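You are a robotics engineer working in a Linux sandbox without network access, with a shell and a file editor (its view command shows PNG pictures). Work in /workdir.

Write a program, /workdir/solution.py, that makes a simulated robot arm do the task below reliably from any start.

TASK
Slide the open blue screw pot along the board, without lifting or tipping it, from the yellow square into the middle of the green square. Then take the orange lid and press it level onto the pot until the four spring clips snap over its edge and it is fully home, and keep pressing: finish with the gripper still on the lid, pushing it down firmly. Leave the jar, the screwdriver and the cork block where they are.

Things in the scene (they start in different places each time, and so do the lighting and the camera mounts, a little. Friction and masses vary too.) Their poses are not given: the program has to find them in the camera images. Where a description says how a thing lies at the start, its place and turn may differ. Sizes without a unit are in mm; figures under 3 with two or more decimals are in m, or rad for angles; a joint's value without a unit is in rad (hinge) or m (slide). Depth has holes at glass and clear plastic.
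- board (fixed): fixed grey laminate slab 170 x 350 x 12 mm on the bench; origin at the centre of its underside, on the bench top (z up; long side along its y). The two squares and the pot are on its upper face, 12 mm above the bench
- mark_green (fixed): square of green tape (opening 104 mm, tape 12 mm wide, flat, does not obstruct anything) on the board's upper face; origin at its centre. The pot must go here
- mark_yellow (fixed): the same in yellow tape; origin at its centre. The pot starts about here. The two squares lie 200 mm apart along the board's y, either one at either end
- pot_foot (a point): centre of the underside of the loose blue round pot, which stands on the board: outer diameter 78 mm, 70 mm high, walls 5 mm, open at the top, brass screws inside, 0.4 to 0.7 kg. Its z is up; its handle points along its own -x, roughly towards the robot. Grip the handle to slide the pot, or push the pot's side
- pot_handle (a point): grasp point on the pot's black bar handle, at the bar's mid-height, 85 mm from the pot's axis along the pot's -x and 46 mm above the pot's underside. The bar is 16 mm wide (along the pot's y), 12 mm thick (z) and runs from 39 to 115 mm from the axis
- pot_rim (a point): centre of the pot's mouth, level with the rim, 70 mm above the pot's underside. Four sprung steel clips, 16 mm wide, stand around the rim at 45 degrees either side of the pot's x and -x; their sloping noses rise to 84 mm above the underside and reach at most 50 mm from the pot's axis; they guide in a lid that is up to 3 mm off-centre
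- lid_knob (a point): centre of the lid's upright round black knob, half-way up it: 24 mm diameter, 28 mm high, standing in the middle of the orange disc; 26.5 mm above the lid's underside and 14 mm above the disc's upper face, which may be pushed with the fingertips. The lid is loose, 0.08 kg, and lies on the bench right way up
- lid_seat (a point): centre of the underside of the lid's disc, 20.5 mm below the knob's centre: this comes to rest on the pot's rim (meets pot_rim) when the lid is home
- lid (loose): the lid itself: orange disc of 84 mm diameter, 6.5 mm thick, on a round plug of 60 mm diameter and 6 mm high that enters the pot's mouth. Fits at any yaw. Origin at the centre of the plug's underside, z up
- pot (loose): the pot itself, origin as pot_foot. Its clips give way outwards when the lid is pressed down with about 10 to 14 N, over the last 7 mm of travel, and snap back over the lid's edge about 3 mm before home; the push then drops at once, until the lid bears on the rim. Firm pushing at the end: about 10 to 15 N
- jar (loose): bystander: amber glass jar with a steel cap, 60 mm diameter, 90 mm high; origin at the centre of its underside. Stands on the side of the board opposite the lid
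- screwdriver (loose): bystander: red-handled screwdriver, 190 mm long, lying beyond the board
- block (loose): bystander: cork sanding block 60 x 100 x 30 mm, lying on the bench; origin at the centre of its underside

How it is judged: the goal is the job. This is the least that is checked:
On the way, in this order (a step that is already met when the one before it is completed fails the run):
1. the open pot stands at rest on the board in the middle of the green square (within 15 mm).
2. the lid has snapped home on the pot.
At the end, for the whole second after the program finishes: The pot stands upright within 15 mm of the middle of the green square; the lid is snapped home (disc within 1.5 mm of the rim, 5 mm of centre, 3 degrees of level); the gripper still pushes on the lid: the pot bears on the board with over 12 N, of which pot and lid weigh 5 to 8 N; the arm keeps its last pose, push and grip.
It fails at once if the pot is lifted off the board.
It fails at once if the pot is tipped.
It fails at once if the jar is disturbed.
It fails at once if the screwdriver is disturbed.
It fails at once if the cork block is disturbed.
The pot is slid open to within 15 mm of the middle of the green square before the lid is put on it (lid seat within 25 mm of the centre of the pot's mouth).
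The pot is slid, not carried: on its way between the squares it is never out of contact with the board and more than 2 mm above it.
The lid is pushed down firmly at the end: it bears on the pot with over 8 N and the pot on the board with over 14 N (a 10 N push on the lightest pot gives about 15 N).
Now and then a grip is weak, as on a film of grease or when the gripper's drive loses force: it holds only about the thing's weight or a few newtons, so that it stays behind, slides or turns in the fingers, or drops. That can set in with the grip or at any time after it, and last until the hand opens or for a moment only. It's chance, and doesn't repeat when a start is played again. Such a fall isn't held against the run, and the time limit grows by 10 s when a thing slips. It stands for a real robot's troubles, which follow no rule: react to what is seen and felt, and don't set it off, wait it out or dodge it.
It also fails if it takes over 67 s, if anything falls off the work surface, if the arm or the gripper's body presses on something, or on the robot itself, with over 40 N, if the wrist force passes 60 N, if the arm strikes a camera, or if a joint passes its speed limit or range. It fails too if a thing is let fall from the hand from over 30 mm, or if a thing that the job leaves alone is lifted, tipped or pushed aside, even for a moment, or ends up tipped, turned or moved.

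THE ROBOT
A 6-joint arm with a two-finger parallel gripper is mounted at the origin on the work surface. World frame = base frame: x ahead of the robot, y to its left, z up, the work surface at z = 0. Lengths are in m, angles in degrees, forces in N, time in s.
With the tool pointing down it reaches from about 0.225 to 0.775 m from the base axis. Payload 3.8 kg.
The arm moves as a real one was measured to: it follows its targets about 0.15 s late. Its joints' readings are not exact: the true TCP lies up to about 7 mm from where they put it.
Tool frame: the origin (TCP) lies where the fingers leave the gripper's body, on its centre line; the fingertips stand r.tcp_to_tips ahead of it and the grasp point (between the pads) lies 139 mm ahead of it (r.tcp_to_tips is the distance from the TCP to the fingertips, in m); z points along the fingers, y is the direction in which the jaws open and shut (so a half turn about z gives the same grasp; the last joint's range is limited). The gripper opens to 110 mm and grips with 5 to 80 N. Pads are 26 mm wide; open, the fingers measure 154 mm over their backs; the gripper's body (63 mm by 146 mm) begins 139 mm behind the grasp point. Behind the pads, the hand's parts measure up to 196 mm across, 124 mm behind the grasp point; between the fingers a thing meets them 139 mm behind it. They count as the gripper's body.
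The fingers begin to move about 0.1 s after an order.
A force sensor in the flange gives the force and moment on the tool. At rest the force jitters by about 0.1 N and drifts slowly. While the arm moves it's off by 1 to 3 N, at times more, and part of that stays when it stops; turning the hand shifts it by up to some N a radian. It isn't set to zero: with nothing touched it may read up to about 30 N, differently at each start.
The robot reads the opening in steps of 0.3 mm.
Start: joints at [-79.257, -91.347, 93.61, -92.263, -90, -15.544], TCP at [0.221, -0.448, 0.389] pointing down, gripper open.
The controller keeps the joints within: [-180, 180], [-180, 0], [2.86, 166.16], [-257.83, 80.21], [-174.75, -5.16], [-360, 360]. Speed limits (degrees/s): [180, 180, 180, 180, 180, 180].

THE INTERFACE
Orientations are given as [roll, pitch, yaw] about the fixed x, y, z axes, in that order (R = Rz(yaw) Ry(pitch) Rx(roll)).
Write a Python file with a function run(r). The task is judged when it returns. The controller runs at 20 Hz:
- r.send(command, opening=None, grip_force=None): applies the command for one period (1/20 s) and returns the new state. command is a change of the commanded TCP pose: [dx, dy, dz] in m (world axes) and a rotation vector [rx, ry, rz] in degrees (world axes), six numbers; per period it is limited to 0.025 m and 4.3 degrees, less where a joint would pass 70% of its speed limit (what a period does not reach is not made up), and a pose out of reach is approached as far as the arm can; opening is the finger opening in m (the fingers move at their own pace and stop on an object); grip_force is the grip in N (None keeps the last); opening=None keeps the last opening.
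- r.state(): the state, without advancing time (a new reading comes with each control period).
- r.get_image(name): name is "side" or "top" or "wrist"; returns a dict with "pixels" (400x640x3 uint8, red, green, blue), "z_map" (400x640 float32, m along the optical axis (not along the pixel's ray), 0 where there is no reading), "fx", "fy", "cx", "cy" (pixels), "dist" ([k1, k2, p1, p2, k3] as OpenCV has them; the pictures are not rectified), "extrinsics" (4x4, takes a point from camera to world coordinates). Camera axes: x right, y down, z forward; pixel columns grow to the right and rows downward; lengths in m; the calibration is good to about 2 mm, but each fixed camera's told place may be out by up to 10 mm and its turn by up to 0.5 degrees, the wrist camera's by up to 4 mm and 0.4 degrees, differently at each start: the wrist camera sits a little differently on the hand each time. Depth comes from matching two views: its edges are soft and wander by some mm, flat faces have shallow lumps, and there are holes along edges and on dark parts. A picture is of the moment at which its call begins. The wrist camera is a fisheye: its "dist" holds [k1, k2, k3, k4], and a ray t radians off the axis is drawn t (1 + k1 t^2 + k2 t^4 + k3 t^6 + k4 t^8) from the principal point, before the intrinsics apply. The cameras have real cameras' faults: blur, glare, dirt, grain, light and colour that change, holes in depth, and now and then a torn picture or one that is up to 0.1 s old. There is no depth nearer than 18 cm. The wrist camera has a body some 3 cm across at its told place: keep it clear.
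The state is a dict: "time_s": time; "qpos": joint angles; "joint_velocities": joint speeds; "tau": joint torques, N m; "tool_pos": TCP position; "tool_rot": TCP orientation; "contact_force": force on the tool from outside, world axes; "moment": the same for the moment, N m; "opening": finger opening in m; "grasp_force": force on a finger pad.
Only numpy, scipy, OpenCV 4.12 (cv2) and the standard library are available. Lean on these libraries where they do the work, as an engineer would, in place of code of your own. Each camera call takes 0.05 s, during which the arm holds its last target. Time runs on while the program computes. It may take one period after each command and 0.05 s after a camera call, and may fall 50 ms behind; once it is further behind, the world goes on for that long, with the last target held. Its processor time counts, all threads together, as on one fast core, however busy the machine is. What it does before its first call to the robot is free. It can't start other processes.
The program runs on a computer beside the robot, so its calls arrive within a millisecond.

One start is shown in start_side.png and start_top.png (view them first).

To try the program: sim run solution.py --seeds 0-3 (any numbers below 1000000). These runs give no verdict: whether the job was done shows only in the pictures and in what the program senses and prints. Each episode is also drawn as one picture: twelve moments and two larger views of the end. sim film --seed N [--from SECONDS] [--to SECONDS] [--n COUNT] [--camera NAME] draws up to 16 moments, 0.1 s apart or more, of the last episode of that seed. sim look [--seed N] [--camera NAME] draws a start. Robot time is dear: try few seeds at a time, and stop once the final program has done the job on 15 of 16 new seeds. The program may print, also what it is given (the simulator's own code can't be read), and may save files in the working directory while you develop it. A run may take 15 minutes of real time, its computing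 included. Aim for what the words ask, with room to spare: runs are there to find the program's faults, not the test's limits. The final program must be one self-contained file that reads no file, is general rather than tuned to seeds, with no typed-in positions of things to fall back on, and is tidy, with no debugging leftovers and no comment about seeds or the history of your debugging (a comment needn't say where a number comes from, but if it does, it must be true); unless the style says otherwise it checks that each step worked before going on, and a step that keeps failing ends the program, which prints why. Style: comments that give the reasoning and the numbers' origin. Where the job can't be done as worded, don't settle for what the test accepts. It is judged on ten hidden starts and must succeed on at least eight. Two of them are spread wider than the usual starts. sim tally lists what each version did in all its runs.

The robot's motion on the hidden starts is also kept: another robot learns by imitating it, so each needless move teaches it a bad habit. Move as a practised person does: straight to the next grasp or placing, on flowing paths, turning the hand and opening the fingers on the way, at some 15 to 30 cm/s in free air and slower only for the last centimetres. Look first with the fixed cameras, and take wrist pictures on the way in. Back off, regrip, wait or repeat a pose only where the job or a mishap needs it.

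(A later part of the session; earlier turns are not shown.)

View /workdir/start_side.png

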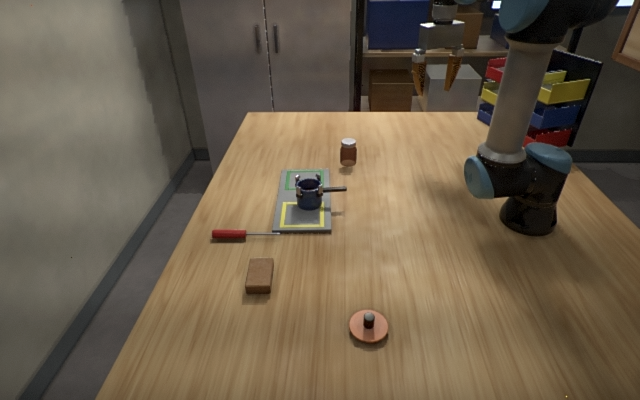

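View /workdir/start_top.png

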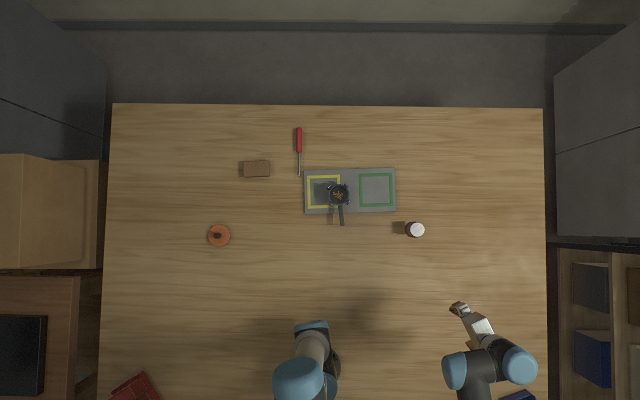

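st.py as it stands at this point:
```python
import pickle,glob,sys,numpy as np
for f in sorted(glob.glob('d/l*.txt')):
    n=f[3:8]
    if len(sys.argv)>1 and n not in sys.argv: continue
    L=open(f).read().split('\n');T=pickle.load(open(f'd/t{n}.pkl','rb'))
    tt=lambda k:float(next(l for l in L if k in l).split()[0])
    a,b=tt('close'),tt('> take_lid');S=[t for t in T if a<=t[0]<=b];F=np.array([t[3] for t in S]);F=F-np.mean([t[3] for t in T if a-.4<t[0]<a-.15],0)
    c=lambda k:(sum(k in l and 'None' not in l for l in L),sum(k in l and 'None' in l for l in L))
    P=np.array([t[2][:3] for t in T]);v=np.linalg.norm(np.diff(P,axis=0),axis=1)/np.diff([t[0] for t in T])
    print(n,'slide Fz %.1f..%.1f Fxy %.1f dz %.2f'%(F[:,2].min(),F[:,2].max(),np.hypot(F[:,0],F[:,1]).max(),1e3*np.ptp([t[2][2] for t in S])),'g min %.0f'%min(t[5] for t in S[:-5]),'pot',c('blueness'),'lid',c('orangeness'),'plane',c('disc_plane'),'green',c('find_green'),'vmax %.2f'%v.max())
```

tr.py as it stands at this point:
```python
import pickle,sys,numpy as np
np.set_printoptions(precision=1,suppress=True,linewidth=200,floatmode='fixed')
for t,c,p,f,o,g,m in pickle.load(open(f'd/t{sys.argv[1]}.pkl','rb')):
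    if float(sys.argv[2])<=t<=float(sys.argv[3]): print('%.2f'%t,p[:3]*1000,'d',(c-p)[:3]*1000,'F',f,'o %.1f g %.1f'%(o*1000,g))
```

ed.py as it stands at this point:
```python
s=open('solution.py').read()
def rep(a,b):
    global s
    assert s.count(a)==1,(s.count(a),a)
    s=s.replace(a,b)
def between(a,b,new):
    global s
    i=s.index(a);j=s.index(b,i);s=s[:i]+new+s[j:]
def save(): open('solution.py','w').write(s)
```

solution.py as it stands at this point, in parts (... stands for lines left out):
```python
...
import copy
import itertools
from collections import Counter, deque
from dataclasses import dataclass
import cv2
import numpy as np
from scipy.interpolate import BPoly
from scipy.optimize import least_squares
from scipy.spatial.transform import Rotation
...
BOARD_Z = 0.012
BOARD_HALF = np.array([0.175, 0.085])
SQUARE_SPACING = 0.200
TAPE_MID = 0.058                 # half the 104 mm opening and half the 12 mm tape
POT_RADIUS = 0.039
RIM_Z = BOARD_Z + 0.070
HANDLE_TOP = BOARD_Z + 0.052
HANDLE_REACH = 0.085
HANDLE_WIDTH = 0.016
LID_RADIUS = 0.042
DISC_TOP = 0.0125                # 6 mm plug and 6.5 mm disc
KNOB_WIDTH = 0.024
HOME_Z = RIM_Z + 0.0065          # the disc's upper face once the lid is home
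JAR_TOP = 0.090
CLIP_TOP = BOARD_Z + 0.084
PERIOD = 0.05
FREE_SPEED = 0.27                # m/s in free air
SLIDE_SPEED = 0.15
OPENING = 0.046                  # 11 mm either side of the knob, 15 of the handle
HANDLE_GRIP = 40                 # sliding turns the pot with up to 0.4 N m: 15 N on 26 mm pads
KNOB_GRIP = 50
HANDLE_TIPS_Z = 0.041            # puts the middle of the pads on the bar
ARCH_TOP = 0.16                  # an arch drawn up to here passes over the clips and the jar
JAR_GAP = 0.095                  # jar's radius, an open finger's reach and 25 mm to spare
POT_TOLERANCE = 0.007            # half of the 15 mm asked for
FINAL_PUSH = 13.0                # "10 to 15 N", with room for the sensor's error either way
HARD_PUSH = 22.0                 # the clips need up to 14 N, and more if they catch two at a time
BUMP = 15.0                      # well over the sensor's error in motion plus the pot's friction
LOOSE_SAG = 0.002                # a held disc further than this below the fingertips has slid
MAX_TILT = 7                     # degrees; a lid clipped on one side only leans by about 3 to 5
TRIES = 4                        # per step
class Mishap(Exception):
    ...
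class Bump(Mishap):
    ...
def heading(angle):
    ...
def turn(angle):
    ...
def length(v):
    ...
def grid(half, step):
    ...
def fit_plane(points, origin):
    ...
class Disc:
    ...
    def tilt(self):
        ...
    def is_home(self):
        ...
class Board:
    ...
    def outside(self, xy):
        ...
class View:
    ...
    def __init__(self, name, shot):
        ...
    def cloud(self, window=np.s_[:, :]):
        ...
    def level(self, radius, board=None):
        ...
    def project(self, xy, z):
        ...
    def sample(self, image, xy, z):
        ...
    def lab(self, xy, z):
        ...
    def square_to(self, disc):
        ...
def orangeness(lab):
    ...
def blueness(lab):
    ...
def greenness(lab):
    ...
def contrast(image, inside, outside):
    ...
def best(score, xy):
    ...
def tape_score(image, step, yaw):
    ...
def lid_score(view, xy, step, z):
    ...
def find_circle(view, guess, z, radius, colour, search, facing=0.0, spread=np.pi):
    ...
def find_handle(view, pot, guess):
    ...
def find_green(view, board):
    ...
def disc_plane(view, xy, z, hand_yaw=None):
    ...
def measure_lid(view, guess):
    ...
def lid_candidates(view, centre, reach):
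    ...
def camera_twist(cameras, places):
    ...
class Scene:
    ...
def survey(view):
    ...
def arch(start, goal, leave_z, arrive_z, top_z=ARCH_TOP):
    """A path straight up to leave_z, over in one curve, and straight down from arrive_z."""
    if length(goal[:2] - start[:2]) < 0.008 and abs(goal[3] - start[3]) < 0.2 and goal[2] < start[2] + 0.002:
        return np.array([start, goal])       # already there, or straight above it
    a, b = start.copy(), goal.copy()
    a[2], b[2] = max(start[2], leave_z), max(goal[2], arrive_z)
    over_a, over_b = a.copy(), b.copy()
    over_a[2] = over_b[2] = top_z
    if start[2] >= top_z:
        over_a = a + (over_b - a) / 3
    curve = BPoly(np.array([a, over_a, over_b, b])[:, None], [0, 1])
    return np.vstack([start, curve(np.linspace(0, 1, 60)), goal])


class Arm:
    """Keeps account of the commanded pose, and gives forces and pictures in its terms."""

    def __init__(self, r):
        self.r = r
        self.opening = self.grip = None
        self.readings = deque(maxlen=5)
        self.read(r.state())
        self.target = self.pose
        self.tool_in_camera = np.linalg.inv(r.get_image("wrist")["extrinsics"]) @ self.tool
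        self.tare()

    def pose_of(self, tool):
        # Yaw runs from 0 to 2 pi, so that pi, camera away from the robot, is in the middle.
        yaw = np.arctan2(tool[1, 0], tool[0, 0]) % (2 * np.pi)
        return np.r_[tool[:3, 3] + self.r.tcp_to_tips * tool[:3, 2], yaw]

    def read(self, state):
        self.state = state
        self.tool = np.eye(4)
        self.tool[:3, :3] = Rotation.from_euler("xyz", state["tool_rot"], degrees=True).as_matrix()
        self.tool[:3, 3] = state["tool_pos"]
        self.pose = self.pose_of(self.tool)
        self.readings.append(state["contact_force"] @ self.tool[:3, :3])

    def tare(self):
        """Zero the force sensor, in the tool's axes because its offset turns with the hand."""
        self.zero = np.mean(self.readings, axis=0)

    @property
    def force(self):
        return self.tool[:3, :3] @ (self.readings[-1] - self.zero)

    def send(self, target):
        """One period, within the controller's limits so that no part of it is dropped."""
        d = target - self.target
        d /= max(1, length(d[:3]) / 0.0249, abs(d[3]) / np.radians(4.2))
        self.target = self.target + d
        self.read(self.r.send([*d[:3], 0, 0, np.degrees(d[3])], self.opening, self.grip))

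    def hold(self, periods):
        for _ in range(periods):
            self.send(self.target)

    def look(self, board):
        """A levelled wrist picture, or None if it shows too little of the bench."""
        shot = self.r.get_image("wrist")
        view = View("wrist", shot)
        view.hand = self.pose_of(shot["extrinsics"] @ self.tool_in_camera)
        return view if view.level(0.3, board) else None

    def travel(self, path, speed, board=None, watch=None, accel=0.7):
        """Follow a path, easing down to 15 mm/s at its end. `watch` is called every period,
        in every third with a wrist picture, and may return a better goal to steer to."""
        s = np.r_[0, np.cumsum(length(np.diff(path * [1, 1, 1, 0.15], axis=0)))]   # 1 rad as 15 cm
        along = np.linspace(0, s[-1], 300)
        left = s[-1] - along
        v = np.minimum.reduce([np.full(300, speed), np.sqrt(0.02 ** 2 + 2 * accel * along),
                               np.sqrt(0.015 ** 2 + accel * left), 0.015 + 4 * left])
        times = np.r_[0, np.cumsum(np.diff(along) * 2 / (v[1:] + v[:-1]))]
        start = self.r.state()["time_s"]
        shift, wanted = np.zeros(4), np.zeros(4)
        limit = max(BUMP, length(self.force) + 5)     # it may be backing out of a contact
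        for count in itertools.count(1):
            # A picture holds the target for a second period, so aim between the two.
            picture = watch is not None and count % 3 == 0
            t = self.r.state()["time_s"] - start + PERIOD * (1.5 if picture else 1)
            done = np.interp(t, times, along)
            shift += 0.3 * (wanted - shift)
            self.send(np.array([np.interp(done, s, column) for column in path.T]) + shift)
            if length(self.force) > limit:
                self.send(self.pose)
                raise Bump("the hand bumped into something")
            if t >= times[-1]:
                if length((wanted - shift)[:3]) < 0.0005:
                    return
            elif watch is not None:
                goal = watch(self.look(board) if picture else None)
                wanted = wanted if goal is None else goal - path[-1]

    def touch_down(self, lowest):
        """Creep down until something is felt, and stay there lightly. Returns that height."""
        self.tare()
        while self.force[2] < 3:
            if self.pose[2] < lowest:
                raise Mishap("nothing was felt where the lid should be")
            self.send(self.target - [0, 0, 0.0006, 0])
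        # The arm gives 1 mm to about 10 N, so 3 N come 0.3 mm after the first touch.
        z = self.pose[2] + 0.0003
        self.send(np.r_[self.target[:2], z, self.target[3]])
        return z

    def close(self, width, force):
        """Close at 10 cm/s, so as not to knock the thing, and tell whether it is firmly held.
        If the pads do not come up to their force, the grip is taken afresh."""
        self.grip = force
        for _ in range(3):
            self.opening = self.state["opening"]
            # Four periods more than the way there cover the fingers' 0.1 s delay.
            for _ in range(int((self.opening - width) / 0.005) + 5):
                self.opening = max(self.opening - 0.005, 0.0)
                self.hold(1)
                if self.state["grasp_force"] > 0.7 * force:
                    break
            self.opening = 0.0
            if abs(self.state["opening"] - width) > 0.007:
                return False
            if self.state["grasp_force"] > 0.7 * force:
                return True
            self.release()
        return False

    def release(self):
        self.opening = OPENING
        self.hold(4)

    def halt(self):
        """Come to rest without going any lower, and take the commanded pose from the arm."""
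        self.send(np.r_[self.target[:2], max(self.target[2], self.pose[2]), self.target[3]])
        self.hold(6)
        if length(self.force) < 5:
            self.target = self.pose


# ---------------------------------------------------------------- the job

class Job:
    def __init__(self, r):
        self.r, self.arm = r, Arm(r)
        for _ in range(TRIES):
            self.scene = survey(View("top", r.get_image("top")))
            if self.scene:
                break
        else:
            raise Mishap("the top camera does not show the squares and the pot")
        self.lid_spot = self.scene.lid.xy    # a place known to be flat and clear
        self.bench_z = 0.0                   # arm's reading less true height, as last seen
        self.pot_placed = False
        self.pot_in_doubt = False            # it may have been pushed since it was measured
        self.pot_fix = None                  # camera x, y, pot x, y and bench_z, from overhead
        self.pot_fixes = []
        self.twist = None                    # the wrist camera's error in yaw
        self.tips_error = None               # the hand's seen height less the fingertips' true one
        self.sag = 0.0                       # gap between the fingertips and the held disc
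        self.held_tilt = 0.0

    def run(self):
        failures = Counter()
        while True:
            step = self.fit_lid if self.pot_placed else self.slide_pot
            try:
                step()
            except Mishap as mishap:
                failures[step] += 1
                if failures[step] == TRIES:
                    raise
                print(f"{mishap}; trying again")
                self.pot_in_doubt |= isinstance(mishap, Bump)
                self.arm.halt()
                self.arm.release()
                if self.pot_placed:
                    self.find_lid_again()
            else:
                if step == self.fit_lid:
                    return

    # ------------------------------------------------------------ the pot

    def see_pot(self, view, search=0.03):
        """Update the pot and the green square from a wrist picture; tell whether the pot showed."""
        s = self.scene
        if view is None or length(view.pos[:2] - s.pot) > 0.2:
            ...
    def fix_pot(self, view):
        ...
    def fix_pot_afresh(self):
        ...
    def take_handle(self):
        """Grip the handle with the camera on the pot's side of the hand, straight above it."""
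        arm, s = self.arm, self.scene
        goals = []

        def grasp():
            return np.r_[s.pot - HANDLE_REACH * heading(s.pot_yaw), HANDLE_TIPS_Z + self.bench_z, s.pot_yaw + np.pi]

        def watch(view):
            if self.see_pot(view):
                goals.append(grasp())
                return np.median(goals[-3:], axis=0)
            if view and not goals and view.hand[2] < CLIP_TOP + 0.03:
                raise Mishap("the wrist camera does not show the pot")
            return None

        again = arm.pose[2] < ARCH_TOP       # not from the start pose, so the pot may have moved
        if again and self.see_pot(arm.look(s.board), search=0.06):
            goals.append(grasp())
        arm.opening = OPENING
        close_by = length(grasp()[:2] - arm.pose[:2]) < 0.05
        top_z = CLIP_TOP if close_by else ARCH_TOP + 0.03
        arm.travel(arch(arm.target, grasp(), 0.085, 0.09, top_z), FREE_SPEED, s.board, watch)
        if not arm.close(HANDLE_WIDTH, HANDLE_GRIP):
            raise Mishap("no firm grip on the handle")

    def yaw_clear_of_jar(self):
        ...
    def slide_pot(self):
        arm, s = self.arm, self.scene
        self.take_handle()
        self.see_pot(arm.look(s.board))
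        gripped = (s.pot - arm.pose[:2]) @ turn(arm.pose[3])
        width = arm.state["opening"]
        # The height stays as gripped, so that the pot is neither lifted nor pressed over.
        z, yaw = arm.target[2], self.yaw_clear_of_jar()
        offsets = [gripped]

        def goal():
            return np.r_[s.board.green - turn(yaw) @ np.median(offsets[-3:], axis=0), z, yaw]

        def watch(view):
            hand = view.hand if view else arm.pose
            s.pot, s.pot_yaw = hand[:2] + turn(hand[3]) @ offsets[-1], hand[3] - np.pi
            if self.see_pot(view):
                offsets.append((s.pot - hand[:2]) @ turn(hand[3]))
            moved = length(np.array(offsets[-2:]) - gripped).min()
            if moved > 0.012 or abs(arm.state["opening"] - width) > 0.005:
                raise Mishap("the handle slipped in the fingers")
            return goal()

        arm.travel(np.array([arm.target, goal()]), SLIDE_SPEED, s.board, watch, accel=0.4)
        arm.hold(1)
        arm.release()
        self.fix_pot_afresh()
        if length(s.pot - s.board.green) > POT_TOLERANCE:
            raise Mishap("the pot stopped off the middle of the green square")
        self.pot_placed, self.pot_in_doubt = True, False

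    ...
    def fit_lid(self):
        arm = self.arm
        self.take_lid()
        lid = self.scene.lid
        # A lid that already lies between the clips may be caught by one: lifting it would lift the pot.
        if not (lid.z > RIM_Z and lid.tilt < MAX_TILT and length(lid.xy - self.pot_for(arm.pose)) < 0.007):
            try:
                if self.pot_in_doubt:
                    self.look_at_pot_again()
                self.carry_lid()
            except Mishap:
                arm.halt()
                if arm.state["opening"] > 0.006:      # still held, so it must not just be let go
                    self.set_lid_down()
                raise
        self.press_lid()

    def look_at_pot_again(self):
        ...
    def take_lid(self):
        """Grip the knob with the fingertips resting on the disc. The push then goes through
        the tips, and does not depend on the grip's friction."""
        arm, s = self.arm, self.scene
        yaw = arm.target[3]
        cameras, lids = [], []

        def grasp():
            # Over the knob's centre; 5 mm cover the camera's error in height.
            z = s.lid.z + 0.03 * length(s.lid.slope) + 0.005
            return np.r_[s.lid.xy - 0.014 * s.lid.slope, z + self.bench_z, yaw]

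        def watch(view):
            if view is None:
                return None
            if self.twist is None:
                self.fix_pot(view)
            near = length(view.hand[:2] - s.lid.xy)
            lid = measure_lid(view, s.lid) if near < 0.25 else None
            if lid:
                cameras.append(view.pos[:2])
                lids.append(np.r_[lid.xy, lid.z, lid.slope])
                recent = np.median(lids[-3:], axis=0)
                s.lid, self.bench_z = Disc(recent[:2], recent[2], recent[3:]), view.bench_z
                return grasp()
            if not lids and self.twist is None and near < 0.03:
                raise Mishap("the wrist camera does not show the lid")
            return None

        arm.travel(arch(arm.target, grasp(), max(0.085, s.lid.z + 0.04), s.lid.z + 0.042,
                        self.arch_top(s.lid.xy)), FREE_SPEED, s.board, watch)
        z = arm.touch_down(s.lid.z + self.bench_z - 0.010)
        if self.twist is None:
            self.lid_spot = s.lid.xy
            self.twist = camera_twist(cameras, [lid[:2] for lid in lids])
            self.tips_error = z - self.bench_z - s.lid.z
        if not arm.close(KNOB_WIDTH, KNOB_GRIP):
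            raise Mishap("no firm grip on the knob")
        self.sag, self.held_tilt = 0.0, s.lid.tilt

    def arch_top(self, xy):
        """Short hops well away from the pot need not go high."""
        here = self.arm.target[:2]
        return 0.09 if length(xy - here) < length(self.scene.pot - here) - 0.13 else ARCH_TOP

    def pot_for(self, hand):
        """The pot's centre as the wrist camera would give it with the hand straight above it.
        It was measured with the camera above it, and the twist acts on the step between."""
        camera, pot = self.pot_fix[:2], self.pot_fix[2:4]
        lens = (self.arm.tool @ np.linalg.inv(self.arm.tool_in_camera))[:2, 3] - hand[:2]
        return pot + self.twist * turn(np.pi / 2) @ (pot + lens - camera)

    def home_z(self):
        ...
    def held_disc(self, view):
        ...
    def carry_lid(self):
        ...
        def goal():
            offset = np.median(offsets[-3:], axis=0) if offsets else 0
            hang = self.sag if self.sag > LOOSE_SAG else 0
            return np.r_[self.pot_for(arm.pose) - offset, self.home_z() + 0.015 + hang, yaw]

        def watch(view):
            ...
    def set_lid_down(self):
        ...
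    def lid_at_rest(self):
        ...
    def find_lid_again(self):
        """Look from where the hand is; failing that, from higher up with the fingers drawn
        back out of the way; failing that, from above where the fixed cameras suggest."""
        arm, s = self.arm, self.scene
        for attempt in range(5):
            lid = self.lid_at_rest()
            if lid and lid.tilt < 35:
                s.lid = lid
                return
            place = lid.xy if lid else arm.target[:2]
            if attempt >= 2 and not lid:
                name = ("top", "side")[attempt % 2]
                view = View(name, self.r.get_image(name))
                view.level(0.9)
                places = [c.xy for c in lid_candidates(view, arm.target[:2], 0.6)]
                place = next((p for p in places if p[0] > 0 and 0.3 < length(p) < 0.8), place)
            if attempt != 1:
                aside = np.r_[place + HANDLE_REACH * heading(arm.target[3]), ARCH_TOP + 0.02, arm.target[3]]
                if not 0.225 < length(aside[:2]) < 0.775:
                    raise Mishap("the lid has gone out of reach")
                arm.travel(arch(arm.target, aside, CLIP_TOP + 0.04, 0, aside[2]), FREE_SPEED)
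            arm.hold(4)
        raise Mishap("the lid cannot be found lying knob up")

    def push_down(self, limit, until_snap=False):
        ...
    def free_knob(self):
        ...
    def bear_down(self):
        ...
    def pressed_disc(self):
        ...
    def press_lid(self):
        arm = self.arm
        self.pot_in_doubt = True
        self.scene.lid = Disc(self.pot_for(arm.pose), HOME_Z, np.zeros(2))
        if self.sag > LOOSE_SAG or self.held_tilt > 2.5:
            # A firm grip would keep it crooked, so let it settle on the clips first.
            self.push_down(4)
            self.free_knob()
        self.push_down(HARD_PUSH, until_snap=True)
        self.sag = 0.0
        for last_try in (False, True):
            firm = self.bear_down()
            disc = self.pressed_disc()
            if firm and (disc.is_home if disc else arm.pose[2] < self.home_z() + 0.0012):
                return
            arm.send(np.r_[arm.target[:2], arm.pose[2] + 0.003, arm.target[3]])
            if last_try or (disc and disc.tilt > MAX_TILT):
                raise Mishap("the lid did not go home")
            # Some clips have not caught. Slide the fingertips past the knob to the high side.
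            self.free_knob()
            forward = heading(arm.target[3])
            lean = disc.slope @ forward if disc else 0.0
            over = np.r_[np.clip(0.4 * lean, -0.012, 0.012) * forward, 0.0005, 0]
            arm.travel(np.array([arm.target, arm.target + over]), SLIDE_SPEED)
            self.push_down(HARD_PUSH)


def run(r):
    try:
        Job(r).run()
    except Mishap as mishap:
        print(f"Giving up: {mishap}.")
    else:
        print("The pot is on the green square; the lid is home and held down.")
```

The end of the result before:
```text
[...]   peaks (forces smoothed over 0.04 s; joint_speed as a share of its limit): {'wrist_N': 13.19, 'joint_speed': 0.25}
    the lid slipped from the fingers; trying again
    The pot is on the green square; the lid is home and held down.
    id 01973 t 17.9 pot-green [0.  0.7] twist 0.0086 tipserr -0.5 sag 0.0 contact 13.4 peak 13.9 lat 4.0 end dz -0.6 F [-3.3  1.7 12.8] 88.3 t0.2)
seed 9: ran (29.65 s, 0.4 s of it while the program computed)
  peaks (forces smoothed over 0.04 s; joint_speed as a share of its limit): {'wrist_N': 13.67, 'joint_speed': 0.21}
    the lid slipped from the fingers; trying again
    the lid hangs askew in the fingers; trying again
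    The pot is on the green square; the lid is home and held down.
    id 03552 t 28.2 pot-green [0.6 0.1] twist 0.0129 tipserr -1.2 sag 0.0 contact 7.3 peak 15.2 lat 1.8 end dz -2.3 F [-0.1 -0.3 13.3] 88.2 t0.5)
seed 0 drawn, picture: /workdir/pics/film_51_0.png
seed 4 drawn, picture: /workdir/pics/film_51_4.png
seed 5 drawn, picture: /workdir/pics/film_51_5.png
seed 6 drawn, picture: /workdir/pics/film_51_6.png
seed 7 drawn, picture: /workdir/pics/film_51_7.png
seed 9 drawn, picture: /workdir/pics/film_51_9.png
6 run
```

```bash
cd /workdir; sed -n '/> press_lid/,$p' d/l03781.txt; echo; sed -n '/FAULT/,/> take_lid/p' d/l08505.txt | grep -v green; python3 st.py 08505 01411; for n in 03428 01973; do echo; sed -n '/FAULT/,$p' d/l$n.txt | grep -v -e find_circle -e green -e disc_plane| cut -c1-100; done;  python3 tr.py 01973 13.5 17 | awk 'NR%3==0'
```

View /workdir/pics/film_51_6.png

```text
11.18 > press_lid
11.18 > push_down
11.97 push_down None
11.97 > free_knob
12.22 free_knob None
12.53 > push_down
13.18 push_down None
13.18 > bear_down
14.07 bear_down True
14.07 > pressed_disc
14.12 disc_plane D([ 604.3 -153.3] z90.6 t4.2)
14.18 disc_plane D([ 604.3 -153.3] z90.7 t3.7)
14.22 disc_plane D([ 604.3 -153.3] z90.6 t3.9)
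14.22 pressed_disc D([ 604.3 -153.3] z90.6 t3.9)
14.28 > free_knob
14.53 free_knob None
14.93 > push_down
16.07 push_down None
16.07 > bear_down
17.02 bear_down True
17.02 > pressed_disc
17.07 disc_plane D([ 615.7 -150.3] z88.3 t0.2)
17.07 pressed_disc D([ 615.7 -150.3] z88.3 t0.2)
17.07 press_lid None

5.62 FAULT
5.83 find_circle [647.  -53.9] blueness
6.38 > take_handle
6.42 find_circle [646.5 -56.3] blueness
6.62 find_circle [646.5 -56.1] blueness
6.83 find_circle [646.7 -56.1] blueness
7.03 find_circle [646.2 -55.7] blueness
7.22 find_circle [646.2 -55.9] blueness
7.42 find_circle [646.2 -55.7] blueness
8.07 close True
8.07 take_handle None
8.12 find_circle [646.3 -55.2] blueness
8.12 > yaw_clear_of_jar
8.12 yaw_clear_of_jar 3.3095
8.32 find_circle [646.2 -55.7] blueness
8.53 find_circle [645.6 -68.8] blueness
8.72 find_circle [645.1 -86.2] blueness
8.93 find_circle [644.5 -96.4] blueness
9.28 find_circle [ 644.  -101.7] blueness
9.28 > take_lid
01411 slide Fz -1.0..1.1 Fxy 2.6 dz 0.08 g min 5 pot (17, 0) lid (20, 0) plane (21, 0) green (17, 0) vmax 0.28
08505 slide Fz -3.1..2.5 Fxy 4.0 dz 47.44 g min 0 pot (31, 0) lid (17, 0) plane (18, 0) green (31, 0) vmax 0.29

12.29 FAULT
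13.39 > find_lid_again
13.44 lid_candidates D([669.2  48.2] z53.5 t0.0) D([685.2  44.2] z96.0 t0.0) D([661.2  52.2] z24.5 t
13.64 find_lid_again None
13.64 > take_lid
15.54 touch_down 0.1042
15.94 close True
15.94 take_lid None
15.94 > carry_lid
16.69 > set_lid_down
22.49 touch_down 0.0274
22.49 set_lid_down None
23.04 > find_lid_again
23.09 lid_candidates D([ 592.6 -390.6] z12.5 t0.0) D([ 592.6 -394.6] z24.5 t0.0) D([ 536.6 -386.6] z
23.29 find_lid_again None
23.29 > take_lid
24.49 touch_down 0.0152
24.89 close True
24.89 take_lid None
24.89 > carry_lid
27.64 carry_lid None
27.64 > press_lid
27.64 > push_down
29.09 push_down None
29.09 > bear_down
29.99 bear_down True
29.99 > pressed_disc
30.04 pressed_disc D([694.1  61.3] z88.1 t0.4)
30.04 press_lid None

10.25 FAULT
11.35 > find_lid_again
11.40 lid_candidates D([ 491.1 -143.7] z53.5 t0.0) D([ 507.1 -135.7] z96.0 t0.0) D([ 487.1 -147.7] z
11.60 find_lid_again None
11.60 > take_lid
13.15 touch_down 0.1009
13.55 close True
13.55 take_lid None
13.55 > carry_lid
14.60 carry_lid None
14.60 > press_lid
14.60 > push_down
15.40 push_down None
15.40 > free_knob
15.65 free_knob None
15.65 > push_down
16.90 push_down None
16.90 > bear_down
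17.85 bear_down True
17.85 > pressed_disc
17.90 pressed_disc D([ 506.3 -129.9] z88.3 t0.2)
17.90 press_lid None
13.60 [ 505.7 -127.2  101.0] d [ 0.0 -0.3  1.9] F [ 0.4 -0.3 -0.5] o 21.3 g 47.2
13.80 [ 505.6 -127.3  109.9] d [ 0.3 -0.5 19.4] F [ 0.8 -0.4 -1.5] o 21.0 g 48.0
14.00 [ 506.3 -128.4  143.5] d [-0.3 -1.0  0.4] F [-0.5 -0.4  2.2] o 21.0 g 48.0
14.20 [ 505.9 -129.3  135.3] d [  0.1  -0.4 -11.7] F [-1.0 -0.1 -0.9] o 21.0 g 48.0
14.40 [ 505.8 -129.6  120.3] d [ 0.3 -0.3 -6.0] F [ 0.3  0.1 -1.0] o 21.0 g 48.0
14.60 [ 505.9 -129.7  112.7] d [ 0.2 -0.3 -2.4] F [-0.5  0.3 -1.6] o 21.0 g 48.0
14.75 [ 506.0 -129.8  110.0] d [ 0.1 -0.2 -2.0] F [0.0 0.1 0.5] o 21.0 g 48.0
14.90 [ 506.0 -129.8  107.8] d [ 0.1 -0.2 -1.9] F [ 0.4 -0.1  0.9] o 21.0 g 48.0
15.05 [ 506.0 -129.8  105.5] d [ 0.1 -0.2 -1.9] F [0.3 0.1 0.9] o 21.0 g 48.0
15.20 [ 506.1 -129.7  103.4] d [ 0.0 -0.3 -1.7] F [0.7 1.4 3.0] o 21.0 g 48.1
15.35 [ 506.1 -129.7  101.7] d [ 0.0 -0.3 -1.2] F [0.1 0.8 3.2] o 21.0 g 48.1
15.50 [ 506.1 -129.6  100.6] d [-0.0 -0.3 -0.5] F [-0.8  2.2  5.3] o 21.0 g 48.2
15.65 [ 506.0 -129.8  100.1] d [ 0.1 -0.2  0.0] F [-0.1 -0.1  1.7] o 33.5 g 0.0
15.80 [ 506.0 -129.8   99.7] d [ 0.1 -0.1 -0.8] F [-0.2  0.2  1.4] o 34.1 g 0.0
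15.95 [ 506.0 -129.8   98.7] d [ 0.1 -0.1 -1.0] F [-0.1  0.2  1.8] o 34.1 g 0.0
16.10 [ 506.1 -129.9   97.7] d [-0.0 -0.1 -1.2] F [-1.1  0.6  5.2] o 34.1 g 1.8
16.25 [ 506.2 -129.8   96.6] d [-0.1 -0.1 -1.3] F [-1.2  1.2  6.3] o 34.1 g 2.5
16.40 [ 506.2 -129.8   95.5] d [-0.1 -0.1 -1.4] F [-1.2  1.1  8.1] o 34.1 g 3.3
16.55 [ 506.3 -129.8   94.4] d [-0.2 -0.1 -1.5] F [-1.5  2.4  9.4] o 34.1 g 4.2
16.70 [ 506.4 -129.8   93.3] d [-0.3 -0.1 -1.7] F [-1.9  2.5 11.0] o 34.1 g 5.1
16.85 [ 506.3 -129.8   92.0] d [-0.2 -0.1 -1.6] F [-1.0  1.0  9.6] o 34.1 g 4.2
17.00 [ 506.1 -129.8   90.5] d [-0.0 -0.1 -0.9] F [-0.4 -0.2  5.8] o 34.1 g 2.2
```

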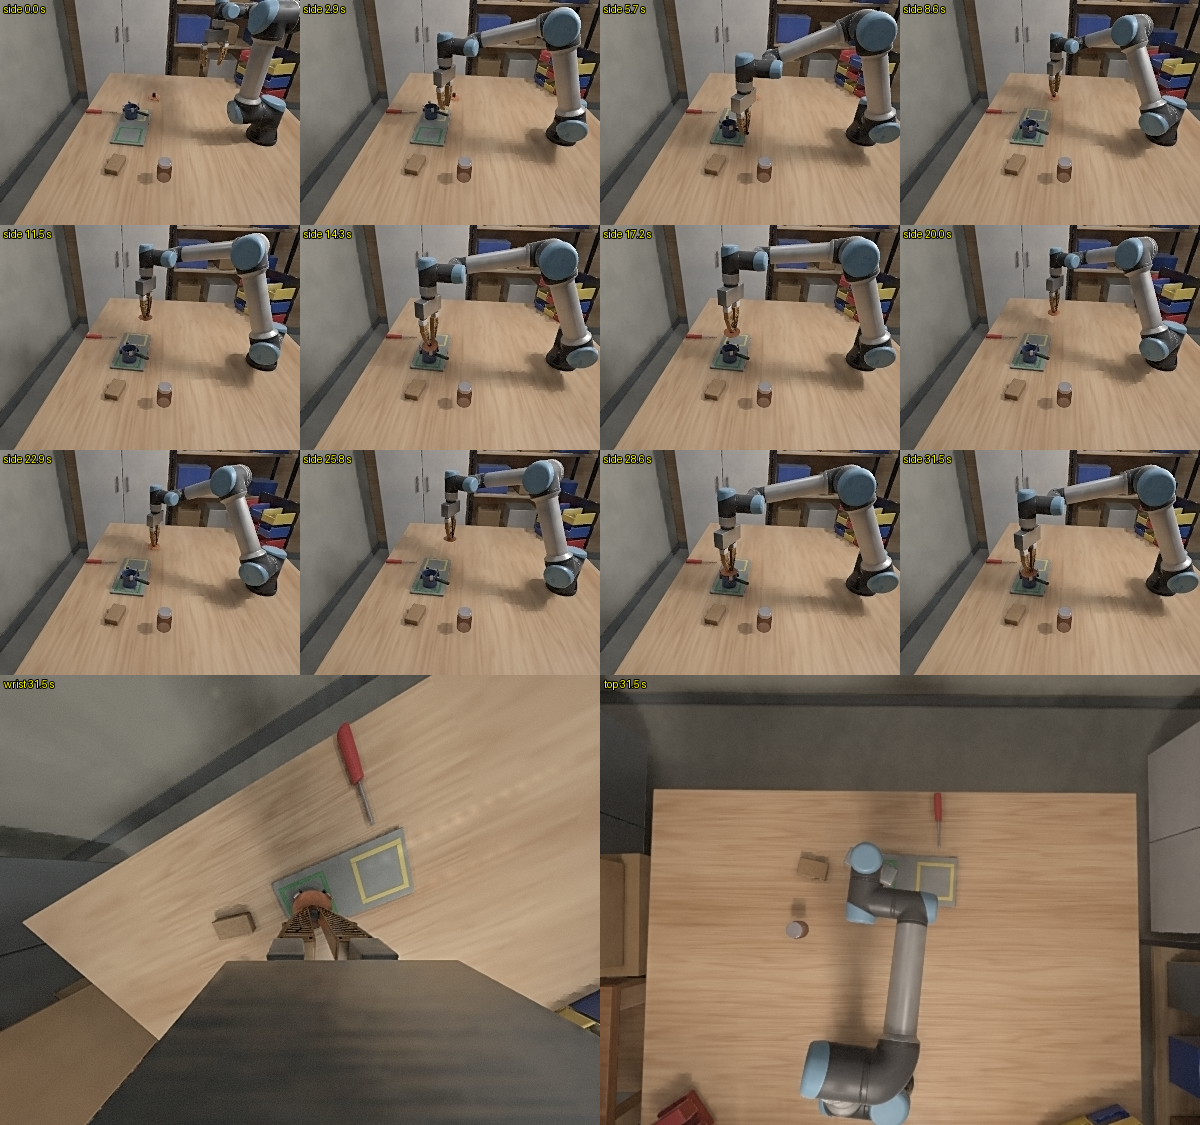

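```bash
cd /workdir; python3 - <<'E'
from ed import *
rep('''            try:
                if self.pot_in_doubt:
''','''            try:
                if self.pot_in_doubt or lid.z > RIM_Z:
''')
rep('''                raise
        self.press_lid()
''','''                raise
        self.press_lid()
''')
between("    def run(self):","    # ------------------------------------------------------------ the pot",'''    def run(self):
        failures = Counter()
        while True:
            step = self.fit_lid if self.pot_placed else self.slide_pot
            try:
                step()
                if step == self.fit_lid:
                    return
            except Mishap as mishap:
                failures[step] += 1
                if failures[step] == TRIES:
                    raise
                print(f"At {self.arm.state['time_s']:.1f} s {mishap}; trying again.")
                self.pot_in_doubt |= isinstance(mishap, Bump)
                self.arm.halt()
                self.arm.release()
                if self.pot_placed:
                    self.find_lid_again()

''')
rep('''            if firm and (disc.is_home if disc else arm.pose[2] < self.home_z() + 0.0012):
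                return
''','''            if firm and (disc.is_home if disc else arm.pose[2] < self.home_z() + 0.0012):
                seen = f"{1000 * (disc.z - HOME_Z):+.1f} mm, tilt {disc.tilt:.1f} deg" if disc else "by touch"
                print(f"The lid is home ({seen}) and held down with {arm.force[2]:.1f} N.")
                return
''')
rep('''        if length(s.pot - s.board.green) > POT_TOLERANCE:
            raise Mishap("the pot stopped off the middle of the green square")
''','''        miss = length(s.pot - s.board.green)
        if miss > POT_TOLERANCE:
            raise Mishap("the pot stopped off the middle of the green square")
        print(f"The pot stands {1000 * miss:.0f} mm from the middle of the green square.")
''')
rep('''    else:
        print("The pot is on the green square; the lid is home and held down.")
''','')
rep('''no firm grip on the knob''','''the fingers got no firm grip on the knob''')
rep('''no firm grip on the handle''','''the fingers got no firm grip on the handle''')
rep('''        """Grip the knob with the fingertips resting on the disc. The push then goes through
        the tips, and does not depend on the grip's friction."""''','''        """Grip the knob with the fingertips resting on the disc: that holds the lid level,
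        and the tips can take over the push if the grip's friction cannot carry it."""''')
rep('''        if self.twist is None:
            self.lid_spot''','''        if self.twist is None:               # first contact, with the lid still flat on the bench
            self.lid_spot''')
rep('''            if self.twist is None:
                self.fix_pot(view)''','''            if self.twist is None:           # the first pictures are still from above the pot
                self.fix_pot(view)''')
rep('''    def pot_for(self, hand):''','''    def pot_under_hand(self):''')
rep("[:2, 3] - hand[:2]","[:2, 3] - self.arm.pose[:2]")
import ed
ed.s=ed.s.replace("self.pot_for(arm.pose)","self.pot_under_hand()")
rep("            if lid and lid.tilt < 35:\n","            if lid and lid.tilt < 35:        # upside down, on its knob and edge, it leans more\n")
save()
E
sed -n '1,/^class Job/p' solution.py; awk 'length>120' solution.py; python3 -m pyflakes solution.py
```

```text
"""Slide the screw pot onto the green square, then press its lid home.

The top camera finds everything to within a centimetre or two. The wrist camera
refines that on the way in. The pot and the lid are both measured with the wrist
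camera at one and the same hand yaw, so the camera's mounting error and most of
the arm's error drop out of their difference, which is all that the fit needs.

Lengths are in m, angles in rad, forces in N. A hand pose is [x, y, z, yaw] of
the point between the fingertips, with the fingers pointing down.
"""
import copy
import itertools
from collections import Counter, deque
from dataclasses import dataclass

import cv2
import numpy as np
from scipy.interpolate import BPoly
from scipy.optimize import least_squares
from scipy.spatial.transform import Rotation

cv2.setNumThreads(1)

# Sizes from the task's description; heights are above the bench.
BOARD_Z = 0.012
BOARD_HALF = np.array([0.175, 0.085])
SQUARE_SPACING = 0.200
TAPE_MID = 0.058                 # half the 104 mm opening and half the 12 mm tape
POT_RADIUS = 0.039
RIM_Z = BOARD_Z + 0.070
HANDLE_TOP = BOARD_Z + 0.052
HANDLE_REACH = 0.085
HANDLE_WIDTH = 0.016
LID_RADIUS = 0.042
DISC_TOP = 0.0125                # 6 mm plug and 6.5 mm disc
KNOB_WIDTH = 0.024
HOME_Z = RIM_Z + 0.0065          # the disc's upper face once the lid is home
JAR_TOP = 0.090
CLIP_TOP = BOARD_Z + 0.084
PERIOD = 0.05

FREE_SPEED = 0.27                # m/s in free air
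SLIDE_SPEED = 0.15
OPENING = 0.046                  # 11 mm either side of the knob, 15 of the handle
HANDLE_GRIP = 40                 # sliding turns the pot with up to 0.4 N m: 15 N on 26 mm pads
KNOB_GRIP = 50
HANDLE_TIPS_Z = 0.041            # puts the middle of the pads on the bar
ARCH_TOP = 0.16                  # an arch drawn up to here passes over the clips and the jar
JAR_GAP = 0.095                  # jar's radius, an open finger's reach and 25 mm to spare
POT_TOLERANCE = 0.007            # half of the 15 mm asked for
FINAL_PUSH = 13.0                # "10 to 15 N", with room for the sensor's error either way
HARD_PUSH = 22.0                 # the clips need up to 14 N, and more if they catch two at a time
BUMP = 15.0                      # well over the sensor's error in motion plus the pot's friction
LOOSE_SAG = 0.002                # a held disc further than this below the fingertips has slid
MAX_TILT = 7                     # degrees; a lid clipped on one side only leans by about 3 to 5
TRIES = 4                        # per step


class Mishap(Exception):
    """A step went wrong; the text says how."""


class Bump(Mishap):
    """The hand ran into something."""


# ---------------------------------------------------------------- geometry

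def heading(angle):
    return np.stack([np.cos(angle), np.sin(angle)], -1)


def turn(angle):
    """Plane rotation: turn(a) @ v goes into the world, v @ turn(a) out of it."""
    return np.array([[np.cos(angle), -np.sin(angle)], [np.sin(angle), np.cos(angle)]])


def length(v):
    return np.linalg.norm(v, axis=-1)


def grid(half, step):
    """Coordinates [row, column, xy] of a square raster centred on zero."""
    n = round(half / step)
    ticks = np.arange(-n, n + 1) * step
    return np.dstack(np.meshgrid(ticks, ticks, indexing="ij"))


def fit_plane(points, origin):
    """Slope, and height at `origin`, of the plane that most of the points lie on."""
    A, z = np.c_[points[:, :2] - origin, np.ones(len(points))], points[:, 2]
    miss = abs(z - np.median(z))
    for _ in range(6):
        keep = miss <= 3 * np.median(miss)
        plane = np.linalg.lstsq(A[keep], z[keep], rcond=None)[0]
        miss = abs(z - A @ plane)
    return plane[:2], plane[2]


@dataclass
class Disc:
    """The upper face of the lid's disc."""
    xy: np.ndarray
    z: float
    slope: np.ndarray

    @property
    def tilt(self):
        return np.degrees(np.arctan(length(self.slope)))

    @property
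    def is_home(self):
        """Where a clip has not snapped, the edge stands 3 mm or more too high."""
        return abs(self.z - HOME_Z) < 0.0012 and self.z + LID_RADIUS * length(self.slope) < HOME_Z + 0.0018


@dataclass
class Board:
    green: np.ndarray            # centre of the green square
    along: float                 # direction from the green square to the yellow

    def outside(self, xy):
        """How far points lie beyond the board's edge (negative on the board)."""
        centre = self.green + SQUARE_SPACING / 2 * heading(self.along)
        return (abs((xy - centre) @ turn(self.along)) - BOARD_HALF).max(-1)


# ---------------------------------------------------------------- pictures

class View:
    """One camera picture, read at world points of known height."""

    def __init__(self, name, shot):
        self.name = name
        self.rgb, self.depth = shot["pixels"], shot["z_map"]
        self.K = np.array([[shot["fx"], 0, shot["cx"]], [0, shot["fy"], shot["cy"]], [0, 0, 1]])
        self.dist = np.asarray(shot["dist"], float)
        self.R, self.pos = shot["extrinsics"][:3, :3].copy(), shot["extrinsics"][:3, 3].copy()
        self.bench_z = 0.0       # the height at which the told pose put the bench
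        self.hand = None         # wrist pictures: the hand's pose when it was taken

    def cloud(self, window=np.s_[:, :]):
        """World points of a window of pixels, NaN where there is no depth."""
        z = self.depth[window]
        rows, columns = (np.arange(n, dtype=float)[part] for n, part in zip(self.depth.shape, window))
        uv = np.dstack(np.meshgrid(columns, rows)).reshape(-1, 1, 2)
        undistort = cv2.fisheye.undistortPoints if self.name == "wrist" else cv2.undistortPoints
        rays = np.dstack([undistort(uv, self.K, self.dist).reshape(*z.shape, 2), np.ones(z.shape)])
        return (rays * np.where(z > 0, z, np.nan)[..., None]) @ self.R.T + self.pos

    def level(self, radius, board=None):
        """Correct the camera's told height and tilt so that the bench lies at z = 0."""
        p = self.cloud(np.s_[::6, ::6]).reshape(-1, 3)
        p = p[(length(p[:, :2] - self.pos[:2]) < radius) & (abs(p[:, 2]) < 0.035)]
        if board is not None:
            outside = board.outside(p[:, :2])
            p[:, 2] -= BOARD_Z * (outside < 0)
            p = p[abs(outside) > 0.025]
        if len(p) < 200:
            return False
        slope, self.bench_z = fit_plane(p, self.pos[:2])
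        self.R = Rotation.from_rotvec([-slope[1], slope[0], 0]).as_matrix() @ self.R
        self.pos[2] -= self.bench_z
        return True

    def project(self, xy, z):
        """Pixels of world points. OpenCV's own routines also work out a Jacobian,
        which makes them too slow for whole rasters between two control periods."""
        c = (xy - self.pos[:2]) @ self.R[:2] + (z - self.pos[2]) * self.R[2]
        rho = np.hypot(c[..., 0], c[..., 1]) + 1e-9
        if self.name == "wrist":
            t, terms = np.arctan2(rho, c[..., 2]), self.dist
        else:                    # the tangential terms come to a fraction of a pixel
            t, terms = rho / c[..., 2], self.dist[[0, 1, 4]]
        scale = t * np.polyval(np.r_[terms[::-1], 1], t * t) / rho
        return (c[..., :2] * scale[..., None] * self.K.diagonal()[:2] + self.K[:2, 2]).astype(np.float32)

    def sample(self, image, xy, z):
        return cv2.remap(image, self.project(xy, z), None, cv2.INTER_LINEAR, borderMode=cv2.BORDER_REPLICATE)

    def lab(self, xy, z):
        return cv2.cvtColor(self.sample(self.rgb, xy, z).astype(np.float32) / 255, cv2.COLOR_RGB2Lab)

    def square_to(self, disc):
        """This view, turned about a disc's centre until that disc lies level."""
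        pivot = np.r_[disc.xy, disc.z]
        undo = Rotation.align_vectors([[0, 0, 1]], [np.r_[-disc.slope, 1]])[0].as_matrix()
        view = copy.copy(self)
        view.R, view.pos = undo @ self.R, pivot + undo @ (self.pos - pivot)
        return view


# Colours are taken from Lab and only ever compared with their surroundings,
# because exposure and white balance differ from start to start.

def orangeness(lab):
    # Red alone would lose the lid in an overexposed picture, where it turns yellow.
    return lab[..., 1] + 1.3 * lab[..., 2]


def blueness(lab):
    return -lab[..., 2]


def greenness(lab):
    # The floor keeps the reddish bench from making the grey board look green.
    return np.maximum(-lab[..., 1], -5)


def contrast(image, inside, outside):
    """At every pixel, the mean under one mask less the mean under another."""
    kernel = inside / inside.sum() - outside / outside.sum()
    return cv2.filter2D(image, -1, kernel.astype(np.float32), borderType=cv2.BORDER_REPLICATE)


def best(score, xy):
    """Place and value of the highest score."""
    i = np.unravel_index(np.argmax(score), score.shape)
    return xy[i], score[i]


def tape_score(image, step, yaw):
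    """How much a taped square stands out from the strips on either side of its tape."""
    off = abs(abs(grid(0.11, step) @ turn(yaw)).max(-1) - TAPE_MID)
    return contrast(image, off < 0.005, abs(off - 0.013) < 0.004)


def lid_score(view, xy, step, z):
    """How much redder than its surroundings a lid-sized disc is in the two weakest of
    six sectors: the screwdriver's handle is redder, but not all the way round."""
    p = grid(0.065, step)
    d, sector = length(p), np.round(np.arctan2(p[..., 1], p[..., 0]) * 3 / np.pi) % 6
    disc, around = (d > 0.024) & (d < 0.039), (d > 0.047) & (d < 0.062)
    red = orangeness(view.lab(xy, z))
    parts = [contrast(red, disc & (sector == k), around & (sector == k)) for k in range(6)]
    return np.sort(parts, axis=0)[:2].mean(0)


def find_circle(view, guess, z, radius, colour, search, facing=0.0, spread=np.pi):
    """Centre of a level disc that has more of a colour than its surroundings, or None.
    Only the edge within `spread` of the direction `facing` is used."""
    step = 0.002
    p = grid(radius + 0.006, step)
    off = length(p) - radius
    arc = p @ heading(facing) >= np.cos(spread) * length(p) - 1e-9
    xy = grid(radius + search + 0.006, step)
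    score = contrast(colour(view.lab(guess + xy, z)),
                     arc & (off < 0) & (off > -0.005), arc & (off > 0) & (off < 0.005))
    centre = guess + best(np.where(length(xy) <= search, score, -np.inf), xy)[0]

    # The steepest fall of the colour along each of 72 spokes gives an edge point.
    spokes = heading(facing + np.linspace(-spread, spread, 72, endpoint=False) + spread / 72)
    radii = radius + np.arange(-0.006, 0.00601, 0.00025)
    profile = colour(view.lab(centre + spokes[:, None] * radii[:, None], z))
    fall = -np.gradient(cv2.GaussianBlur(profile, (0, 0), sigmaX=3, sigmaY=0.5), axis=1)
    strength = fall.max(1)
    sharp = strength > max(0.4 * np.percentile(strength, 75), 0.15)
    if sharp.sum() < 32:
        return None
    edge = (centre + spokes * radii[fall.argmax(1), None])[sharp]
    fit = least_squares(lambda c: 1000 * (length(edge - c / 1000) - radius), centre * 1000,
                        loss="cauchy", f_scale=0.8, xtol=1e-5)
    # Clips, fingers and shadows spoil some spokes; by chance only about 20 would agree.
    return fit.x / 1000 if (abs(fit.fun) < 1.3).sum() >= 32 else None


def find_handle(view, pot, guess):
    """The pot's yaw: the direction in which both long edges of its handle show best."""
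    yaws = guess + np.radians(np.arange(-35, 35.1, 0.5))
    out, across = -heading(yaws)[:, None], heading(yaws + np.pi / 2)[:, None]
    axis = pot + out * np.arange(0.052, 0.110, 0.002)[:, None]
    edges = []
    for side in (-1, 1):
        inner, outer = (view.lab(axis + side * across * (HANDLE_WIDTH / 2 + d), HANDLE_TOP)
                        for d in (-0.002, 0.002))
        edges.append(np.sqrt(np.maximum(outer[..., 0] - inner[..., 0], 0)).mean(1))
    score = np.convolve(np.minimum(*edges), np.hanning(7), "same")
    return yaws[np.argmax(score)]


def find_green(view, board):
    """Centre of the green square near where it is thought to be, or None."""
    step = 0.002
    xy = grid(0.11, step)
    score = tape_score(greenness(view.lab(board.green + xy, BOARD_Z)), step, board.along)
    shift, value = best(np.where(length(xy) < 0.03, score, -np.inf), xy)
    return board.green + shift if value > 6 else None


def disc_plane(view, xy, z, hand_yaw=None):
    """Height and slope of the lid's disc from depth, or None. Depth is smeared at edges, so
    this keeps 6 mm from the knob, the disc's edge and, given the hand's yaw, the fingers."""
    u, v = np.clip(view.project(xy, z), 45, np.array(view.depth.shape[::-1]) - 45).astype(int)
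    p = view.cloud(np.s_[v - 45:v + 45, u - 45:u + 45]).reshape(-1, 3)
    off = p[:, :2] - xy
    ring = (length(off) > 0.018) & (length(off) < 0.036) & (abs(p[:, 2] - z) < 0.025)
    if hand_yaw is not None:
        ring &= abs(off @ heading(hand_yaw)) > 0.019
    if ring.sum() < 120:
        return None
    slope, height = fit_plane(p[ring], xy)
    return Disc(xy, height, slope)


def measure_lid(view, guess):
    """The lid as it lies near a guess, at whatever height and tilt, or None."""
    disc = disc_plane(view, guess.xy, guess.z) or guess
    xy = find_circle(view.square_to(disc), disc.xy, disc.z, LID_RADIUS, orangeness, 0.03)
    return None if xy is None else Disc(xy, disc.z + disc.slope @ (xy - disc.xy), disc.slope)


def lid_candidates(view, centre, reach):
    """The likeliest places of the lid on the bench, on the board and on the pot, best first."""
    step = 0.004
    xy = centre + grid(reach, step)
    found = [(*best(lid_score(view, xy, step, z), xy), z)
             for z in (DISC_TOP, BOARD_Z + DISC_TOP, RIM_Z / 2 + DISC_TOP, CLIP_TOP)]
    return [Disc(p, z, np.zeros(2)) for p, value, z in sorted(found, key=lambda c: -c[1]) if value > 3]


def camera_twist(cameras, places):
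    """The wrist camera's error in yaw: a thing at rest seems to drift across the camera's
    motion in proportion to it. The median over well separated pairs ignores torn pictures."""
    ratios = [(complex(*(p - q)) / complex(*(a - b))).imag
              for (a, p), (b, q) in itertools.combinations(zip(cameras, places), 2) if length(a - b) > 0.06]
    return np.clip(np.median(ratios), -0.02, 0.02) if len(ratios) >= 3 else 0.0


@dataclass
class Scene:
    board: Board
    pot: np.ndarray
    pot_yaw: float
    lid: Disc
    jar: np.ndarray


def survey(view):
    """Everything that matters, from one picture of the top camera, or None."""
    step = 0.004
    if not view.level(0.9):
        return None
    xy = grid(0.7, step)[75:-75] + [0.5, 0]      # all of the bench in reach ahead of the robot

    # The green square first, then the yellow one beside one of its four sides.
    lab = view.lab(xy, BOARD_Z)
    greens = [(*best(tape_score(greenness(lab), step, a), xy), a) for a in np.radians(np.arange(-45, 45, 5))]
    green, green_value, yaw = max(greens, key=lambda c: c[1])
    sides = green + SQUARE_SPACING * heading(yaw + np.pi / 2 * np.arange(4))
    beside = length(xy[:, :, None] - sides).min(-1) < 0.02
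    yellow, yellow_value = best(tape_score(-blueness(lab), step, yaw) * beside, xy)
    board = Board(green, np.arctan2(*(yellow - green)[::-1]))
    on_board = board.outside(xy) < 0

    # The pot and its handle are dark, but they are all that stands up from the board.
    # Holes in the depth gather along tall things' edges, so they count as half-way up.
    heights = np.nan_to_num(view.cloud()[..., 2], nan=0.03).astype(np.float32)
    d = length(grid(0.08, step))
    around = (d > 0.056) & (d < 0.075)
    tall = np.clip(view.sample(heights, xy, HANDLE_TOP), BOARD_Z, HANDLE_TOP)
    pot, pot_value = best(contrast(tall, d < POT_RADIUS, around) * on_board, xy)
    yaws = np.radians(np.arange(-100, 100))
    fan = pot - heading(yaws)[:, None] * np.arange(0.06, 0.112, step)[:, None]
    bar = np.clip(view.sample(heights, fan, HANDLE_TOP), BOARD_Z, HANDLE_TOP).mean(1)
    pot_yaw = yaws[np.argmax(np.convolve(bar, np.hanning(17), "same"))]

    # Of the jar only the steel cap has depth. Anything much taller is the robot.
    free = ~on_board & (length(xy - pot) > 0.07) & (length(xy) > 0.25)
    tall = view.sample(heights, xy, JAR_TOP)
    tall[tall > JAR_TOP + 0.04] = -JAR_TOP
    jar, _ = best(contrast(tall, d < 0.025, around) * free, xy)
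    lid, _ = best(lid_score(view, xy, step, DISC_TOP) * free * (length(xy - jar) > 0.06), xy)
    if green_value < 5 or yellow_value < 3 or pot_value < 0.015:
        return None
    return Scene(board, pot, pot_yaw, Disc(lid, DISC_TOP, np.zeros(2)), jar)


# ---------------------------------------------------------------- motion

def arch(start, goal, leave_z, arrive_z, top_z=ARCH_TOP):
    """A path straight up to leave_z, over in one curve, and straight down from arrive_z."""
    if length(goal[:2] - start[:2]) < 0.008 and abs(goal[3] - start[3]) < 0.2 and goal[2] < start[2] + 0.002:
        return np.array([start, goal])       # already there, or straight above it
    a, b = start.copy(), goal.copy()
    a[2], b[2] = max(start[2], leave_z), max(goal[2], arrive_z)
    over_a, over_b = a.copy(), b.copy()
    over_a[2] = over_b[2] = top_z
    if start[2] >= top_z:
        over_a = a + (over_b - a) / 3
    curve = BPoly(np.array([a, over_a, over_b, b])[:, None], [0, 1])
    return np.vstack([start, curve(np.linspace(0, 1, 60)), goal])


class Arm:
    """Keeps account of the commanded pose, and gives forces and pictures in its terms."""

    def __init__(self, r):
        self.r = r
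        self.opening = self.grip = None
        self.readings = deque(maxlen=5)
        self.read(r.state())
        self.target = self.pose
        self.tool_in_camera = np.linalg.inv(r.get_image("wrist")["extrinsics"]) @ self.tool
        self.tare()

    def pose_of(self, tool):
        # Yaw runs from 0 to 2 pi, so that pi, camera away from the robot, is in the middle.
        yaw = np.arctan2(tool[1, 0], tool[0, 0]) % (2 * np.pi)
        return np.r_[tool[:3, 3] + self.r.tcp_to_tips * tool[:3, 2], yaw]

    def read(self, state):
        self.state = state
        self.tool = np.eye(4)
        self.tool[:3, :3] = Rotation.from_euler("xyz", state["tool_rot"], degrees=True).as_matrix()
        self.tool[:3, 3] = state["tool_pos"]
        self.pose = self.pose_of(self.tool)
        self.readings.append(state["contact_force"] @ self.tool[:3, :3])

    def tare(self):
        """Zero the force sensor, in the tool's axes because its offset turns with the hand."""
        self.zero = np.mean(self.readings, axis=0)

    @property
    def force(self):
        return self.tool[:3, :3] @ (self.readings[-1] - self.zero)

    def send(self, target):
        """One period, within the controller's limits so that no part of it is dropped."""
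        d = target - self.target
        d /= max(1, length(d[:3]) / 0.0249, abs(d[3]) / np.radians(4.2))
        self.target = self.target + d
        self.read(self.r.send([*d[:3], 0, 0, np.degrees(d[3])], self.opening, self.grip))

    def hold(self, periods):
        for _ in range(periods):
            self.send(self.target)

    def look(self, board):
        """A levelled wrist picture, or None if it shows too little of the bench."""
        shot = self.r.get_image("wrist")
        view = View("wrist", shot)
        view.hand = self.pose_of(shot["extrinsics"] @ self.tool_in_camera)
        return view if view.level(0.3, board) else None

    def travel(self, path, speed, board=None, watch=None, accel=0.7):
        """Follow a path, easing down to 15 mm/s at its end. `watch` is called every period,
        in every third with a wrist picture, and may return a better goal to steer to."""
        s = np.r_[0, np.cumsum(length(np.diff(path * [1, 1, 1, 0.15], axis=0)))]   # 1 rad as 15 cm
        along = np.linspace(0, s[-1], 300)
        left = s[-1] - along
        v = np.minimum.reduce([np.full(300, speed), np.sqrt(0.02 ** 2 + 2 * accel * along),
                               np.sqrt(0.015 ** 2 + accel * left), 0.015 + 4 * left])
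        times = np.r_[0, np.cumsum(np.diff(along) * 2 / (v[1:] + v[:-1]))]
        start = self.r.state()["time_s"]
        shift, wanted = np.zeros(4), np.zeros(4)
        limit = max(BUMP, length(self.force) + 5)     # it may be backing out of a contact
        for count in itertools.count(1):
            # A picture holds the target for a second period, so aim between the two.
            picture = watch is not None and count % 3 == 0
            t = self.r.state()["time_s"] - start + PERIOD * (1.5 if picture else 1)
            done = np.interp(t, times, along)
            shift += 0.3 * (wanted - shift)
            self.send(np.array([np.interp(done, s, column) for column in path.T]) + shift)
            if length(self.force) > limit:
                self.send(self.pose)
                raise Bump("the hand bumped into something")
            if t >= times[-1]:
                if length((wanted - shift)[:3]) < 0.0005:
                    return
            elif watch is not None:
                goal = watch(self.look(board) if picture else None)
                wanted = wanted if goal is None else goal - path[-1]

    def touch_down(self, lowest):
        """Creep down until something is felt, and stay there lightly. Returns that height."""
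        self.tare()
        while self.force[2] < 3:
            if self.pose[2] < lowest:
                raise Mishap("nothing was felt where the lid should be")
            self.send(self.target - [0, 0, 0.0006, 0])
        # The arm gives 1 mm to about 10 N, so 3 N come 0.3 mm after the first touch.
        z = self.pose[2] + 0.0003
        self.send(np.r_[self.target[:2], z, self.target[3]])
        return z

    def close(self, width, force):
        """Close at 10 cm/s, so as not to knock the thing, and tell whether it is firmly held.
        If the pads do not come up to their force, the grip is taken afresh."""
        self.grip = force
        for _ in range(3):
            self.opening = self.state["opening"]
            # Four periods more than the way there cover the fingers' 0.1 s delay.
            for _ in range(int((self.opening - width) / 0.005) + 5):
                self.opening = max(self.opening - 0.005, 0.0)
                self.hold(1)
                if self.state["grasp_force"] > 0.7 * force:
                    break
            self.opening = 0.0
            if abs(self.state["opening"] - width) > 0.007:
                return False
            if self.state["grasp_force"] > 0.7 * force:
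                return True
            self.release()
        return False

    def release(self):
        self.opening = OPENING
        self.hold(4)

    def halt(self):
        """Come to rest without going any lower, and take the commanded pose from the arm."""
        self.send(np.r_[self.target[:2], max(self.target[2], self.pose[2]), self.target[3]])
        self.hold(6)
        if length(self.force) < 5:
            self.target = self.pose


# ---------------------------------------------------------------- the job

class Job:
```

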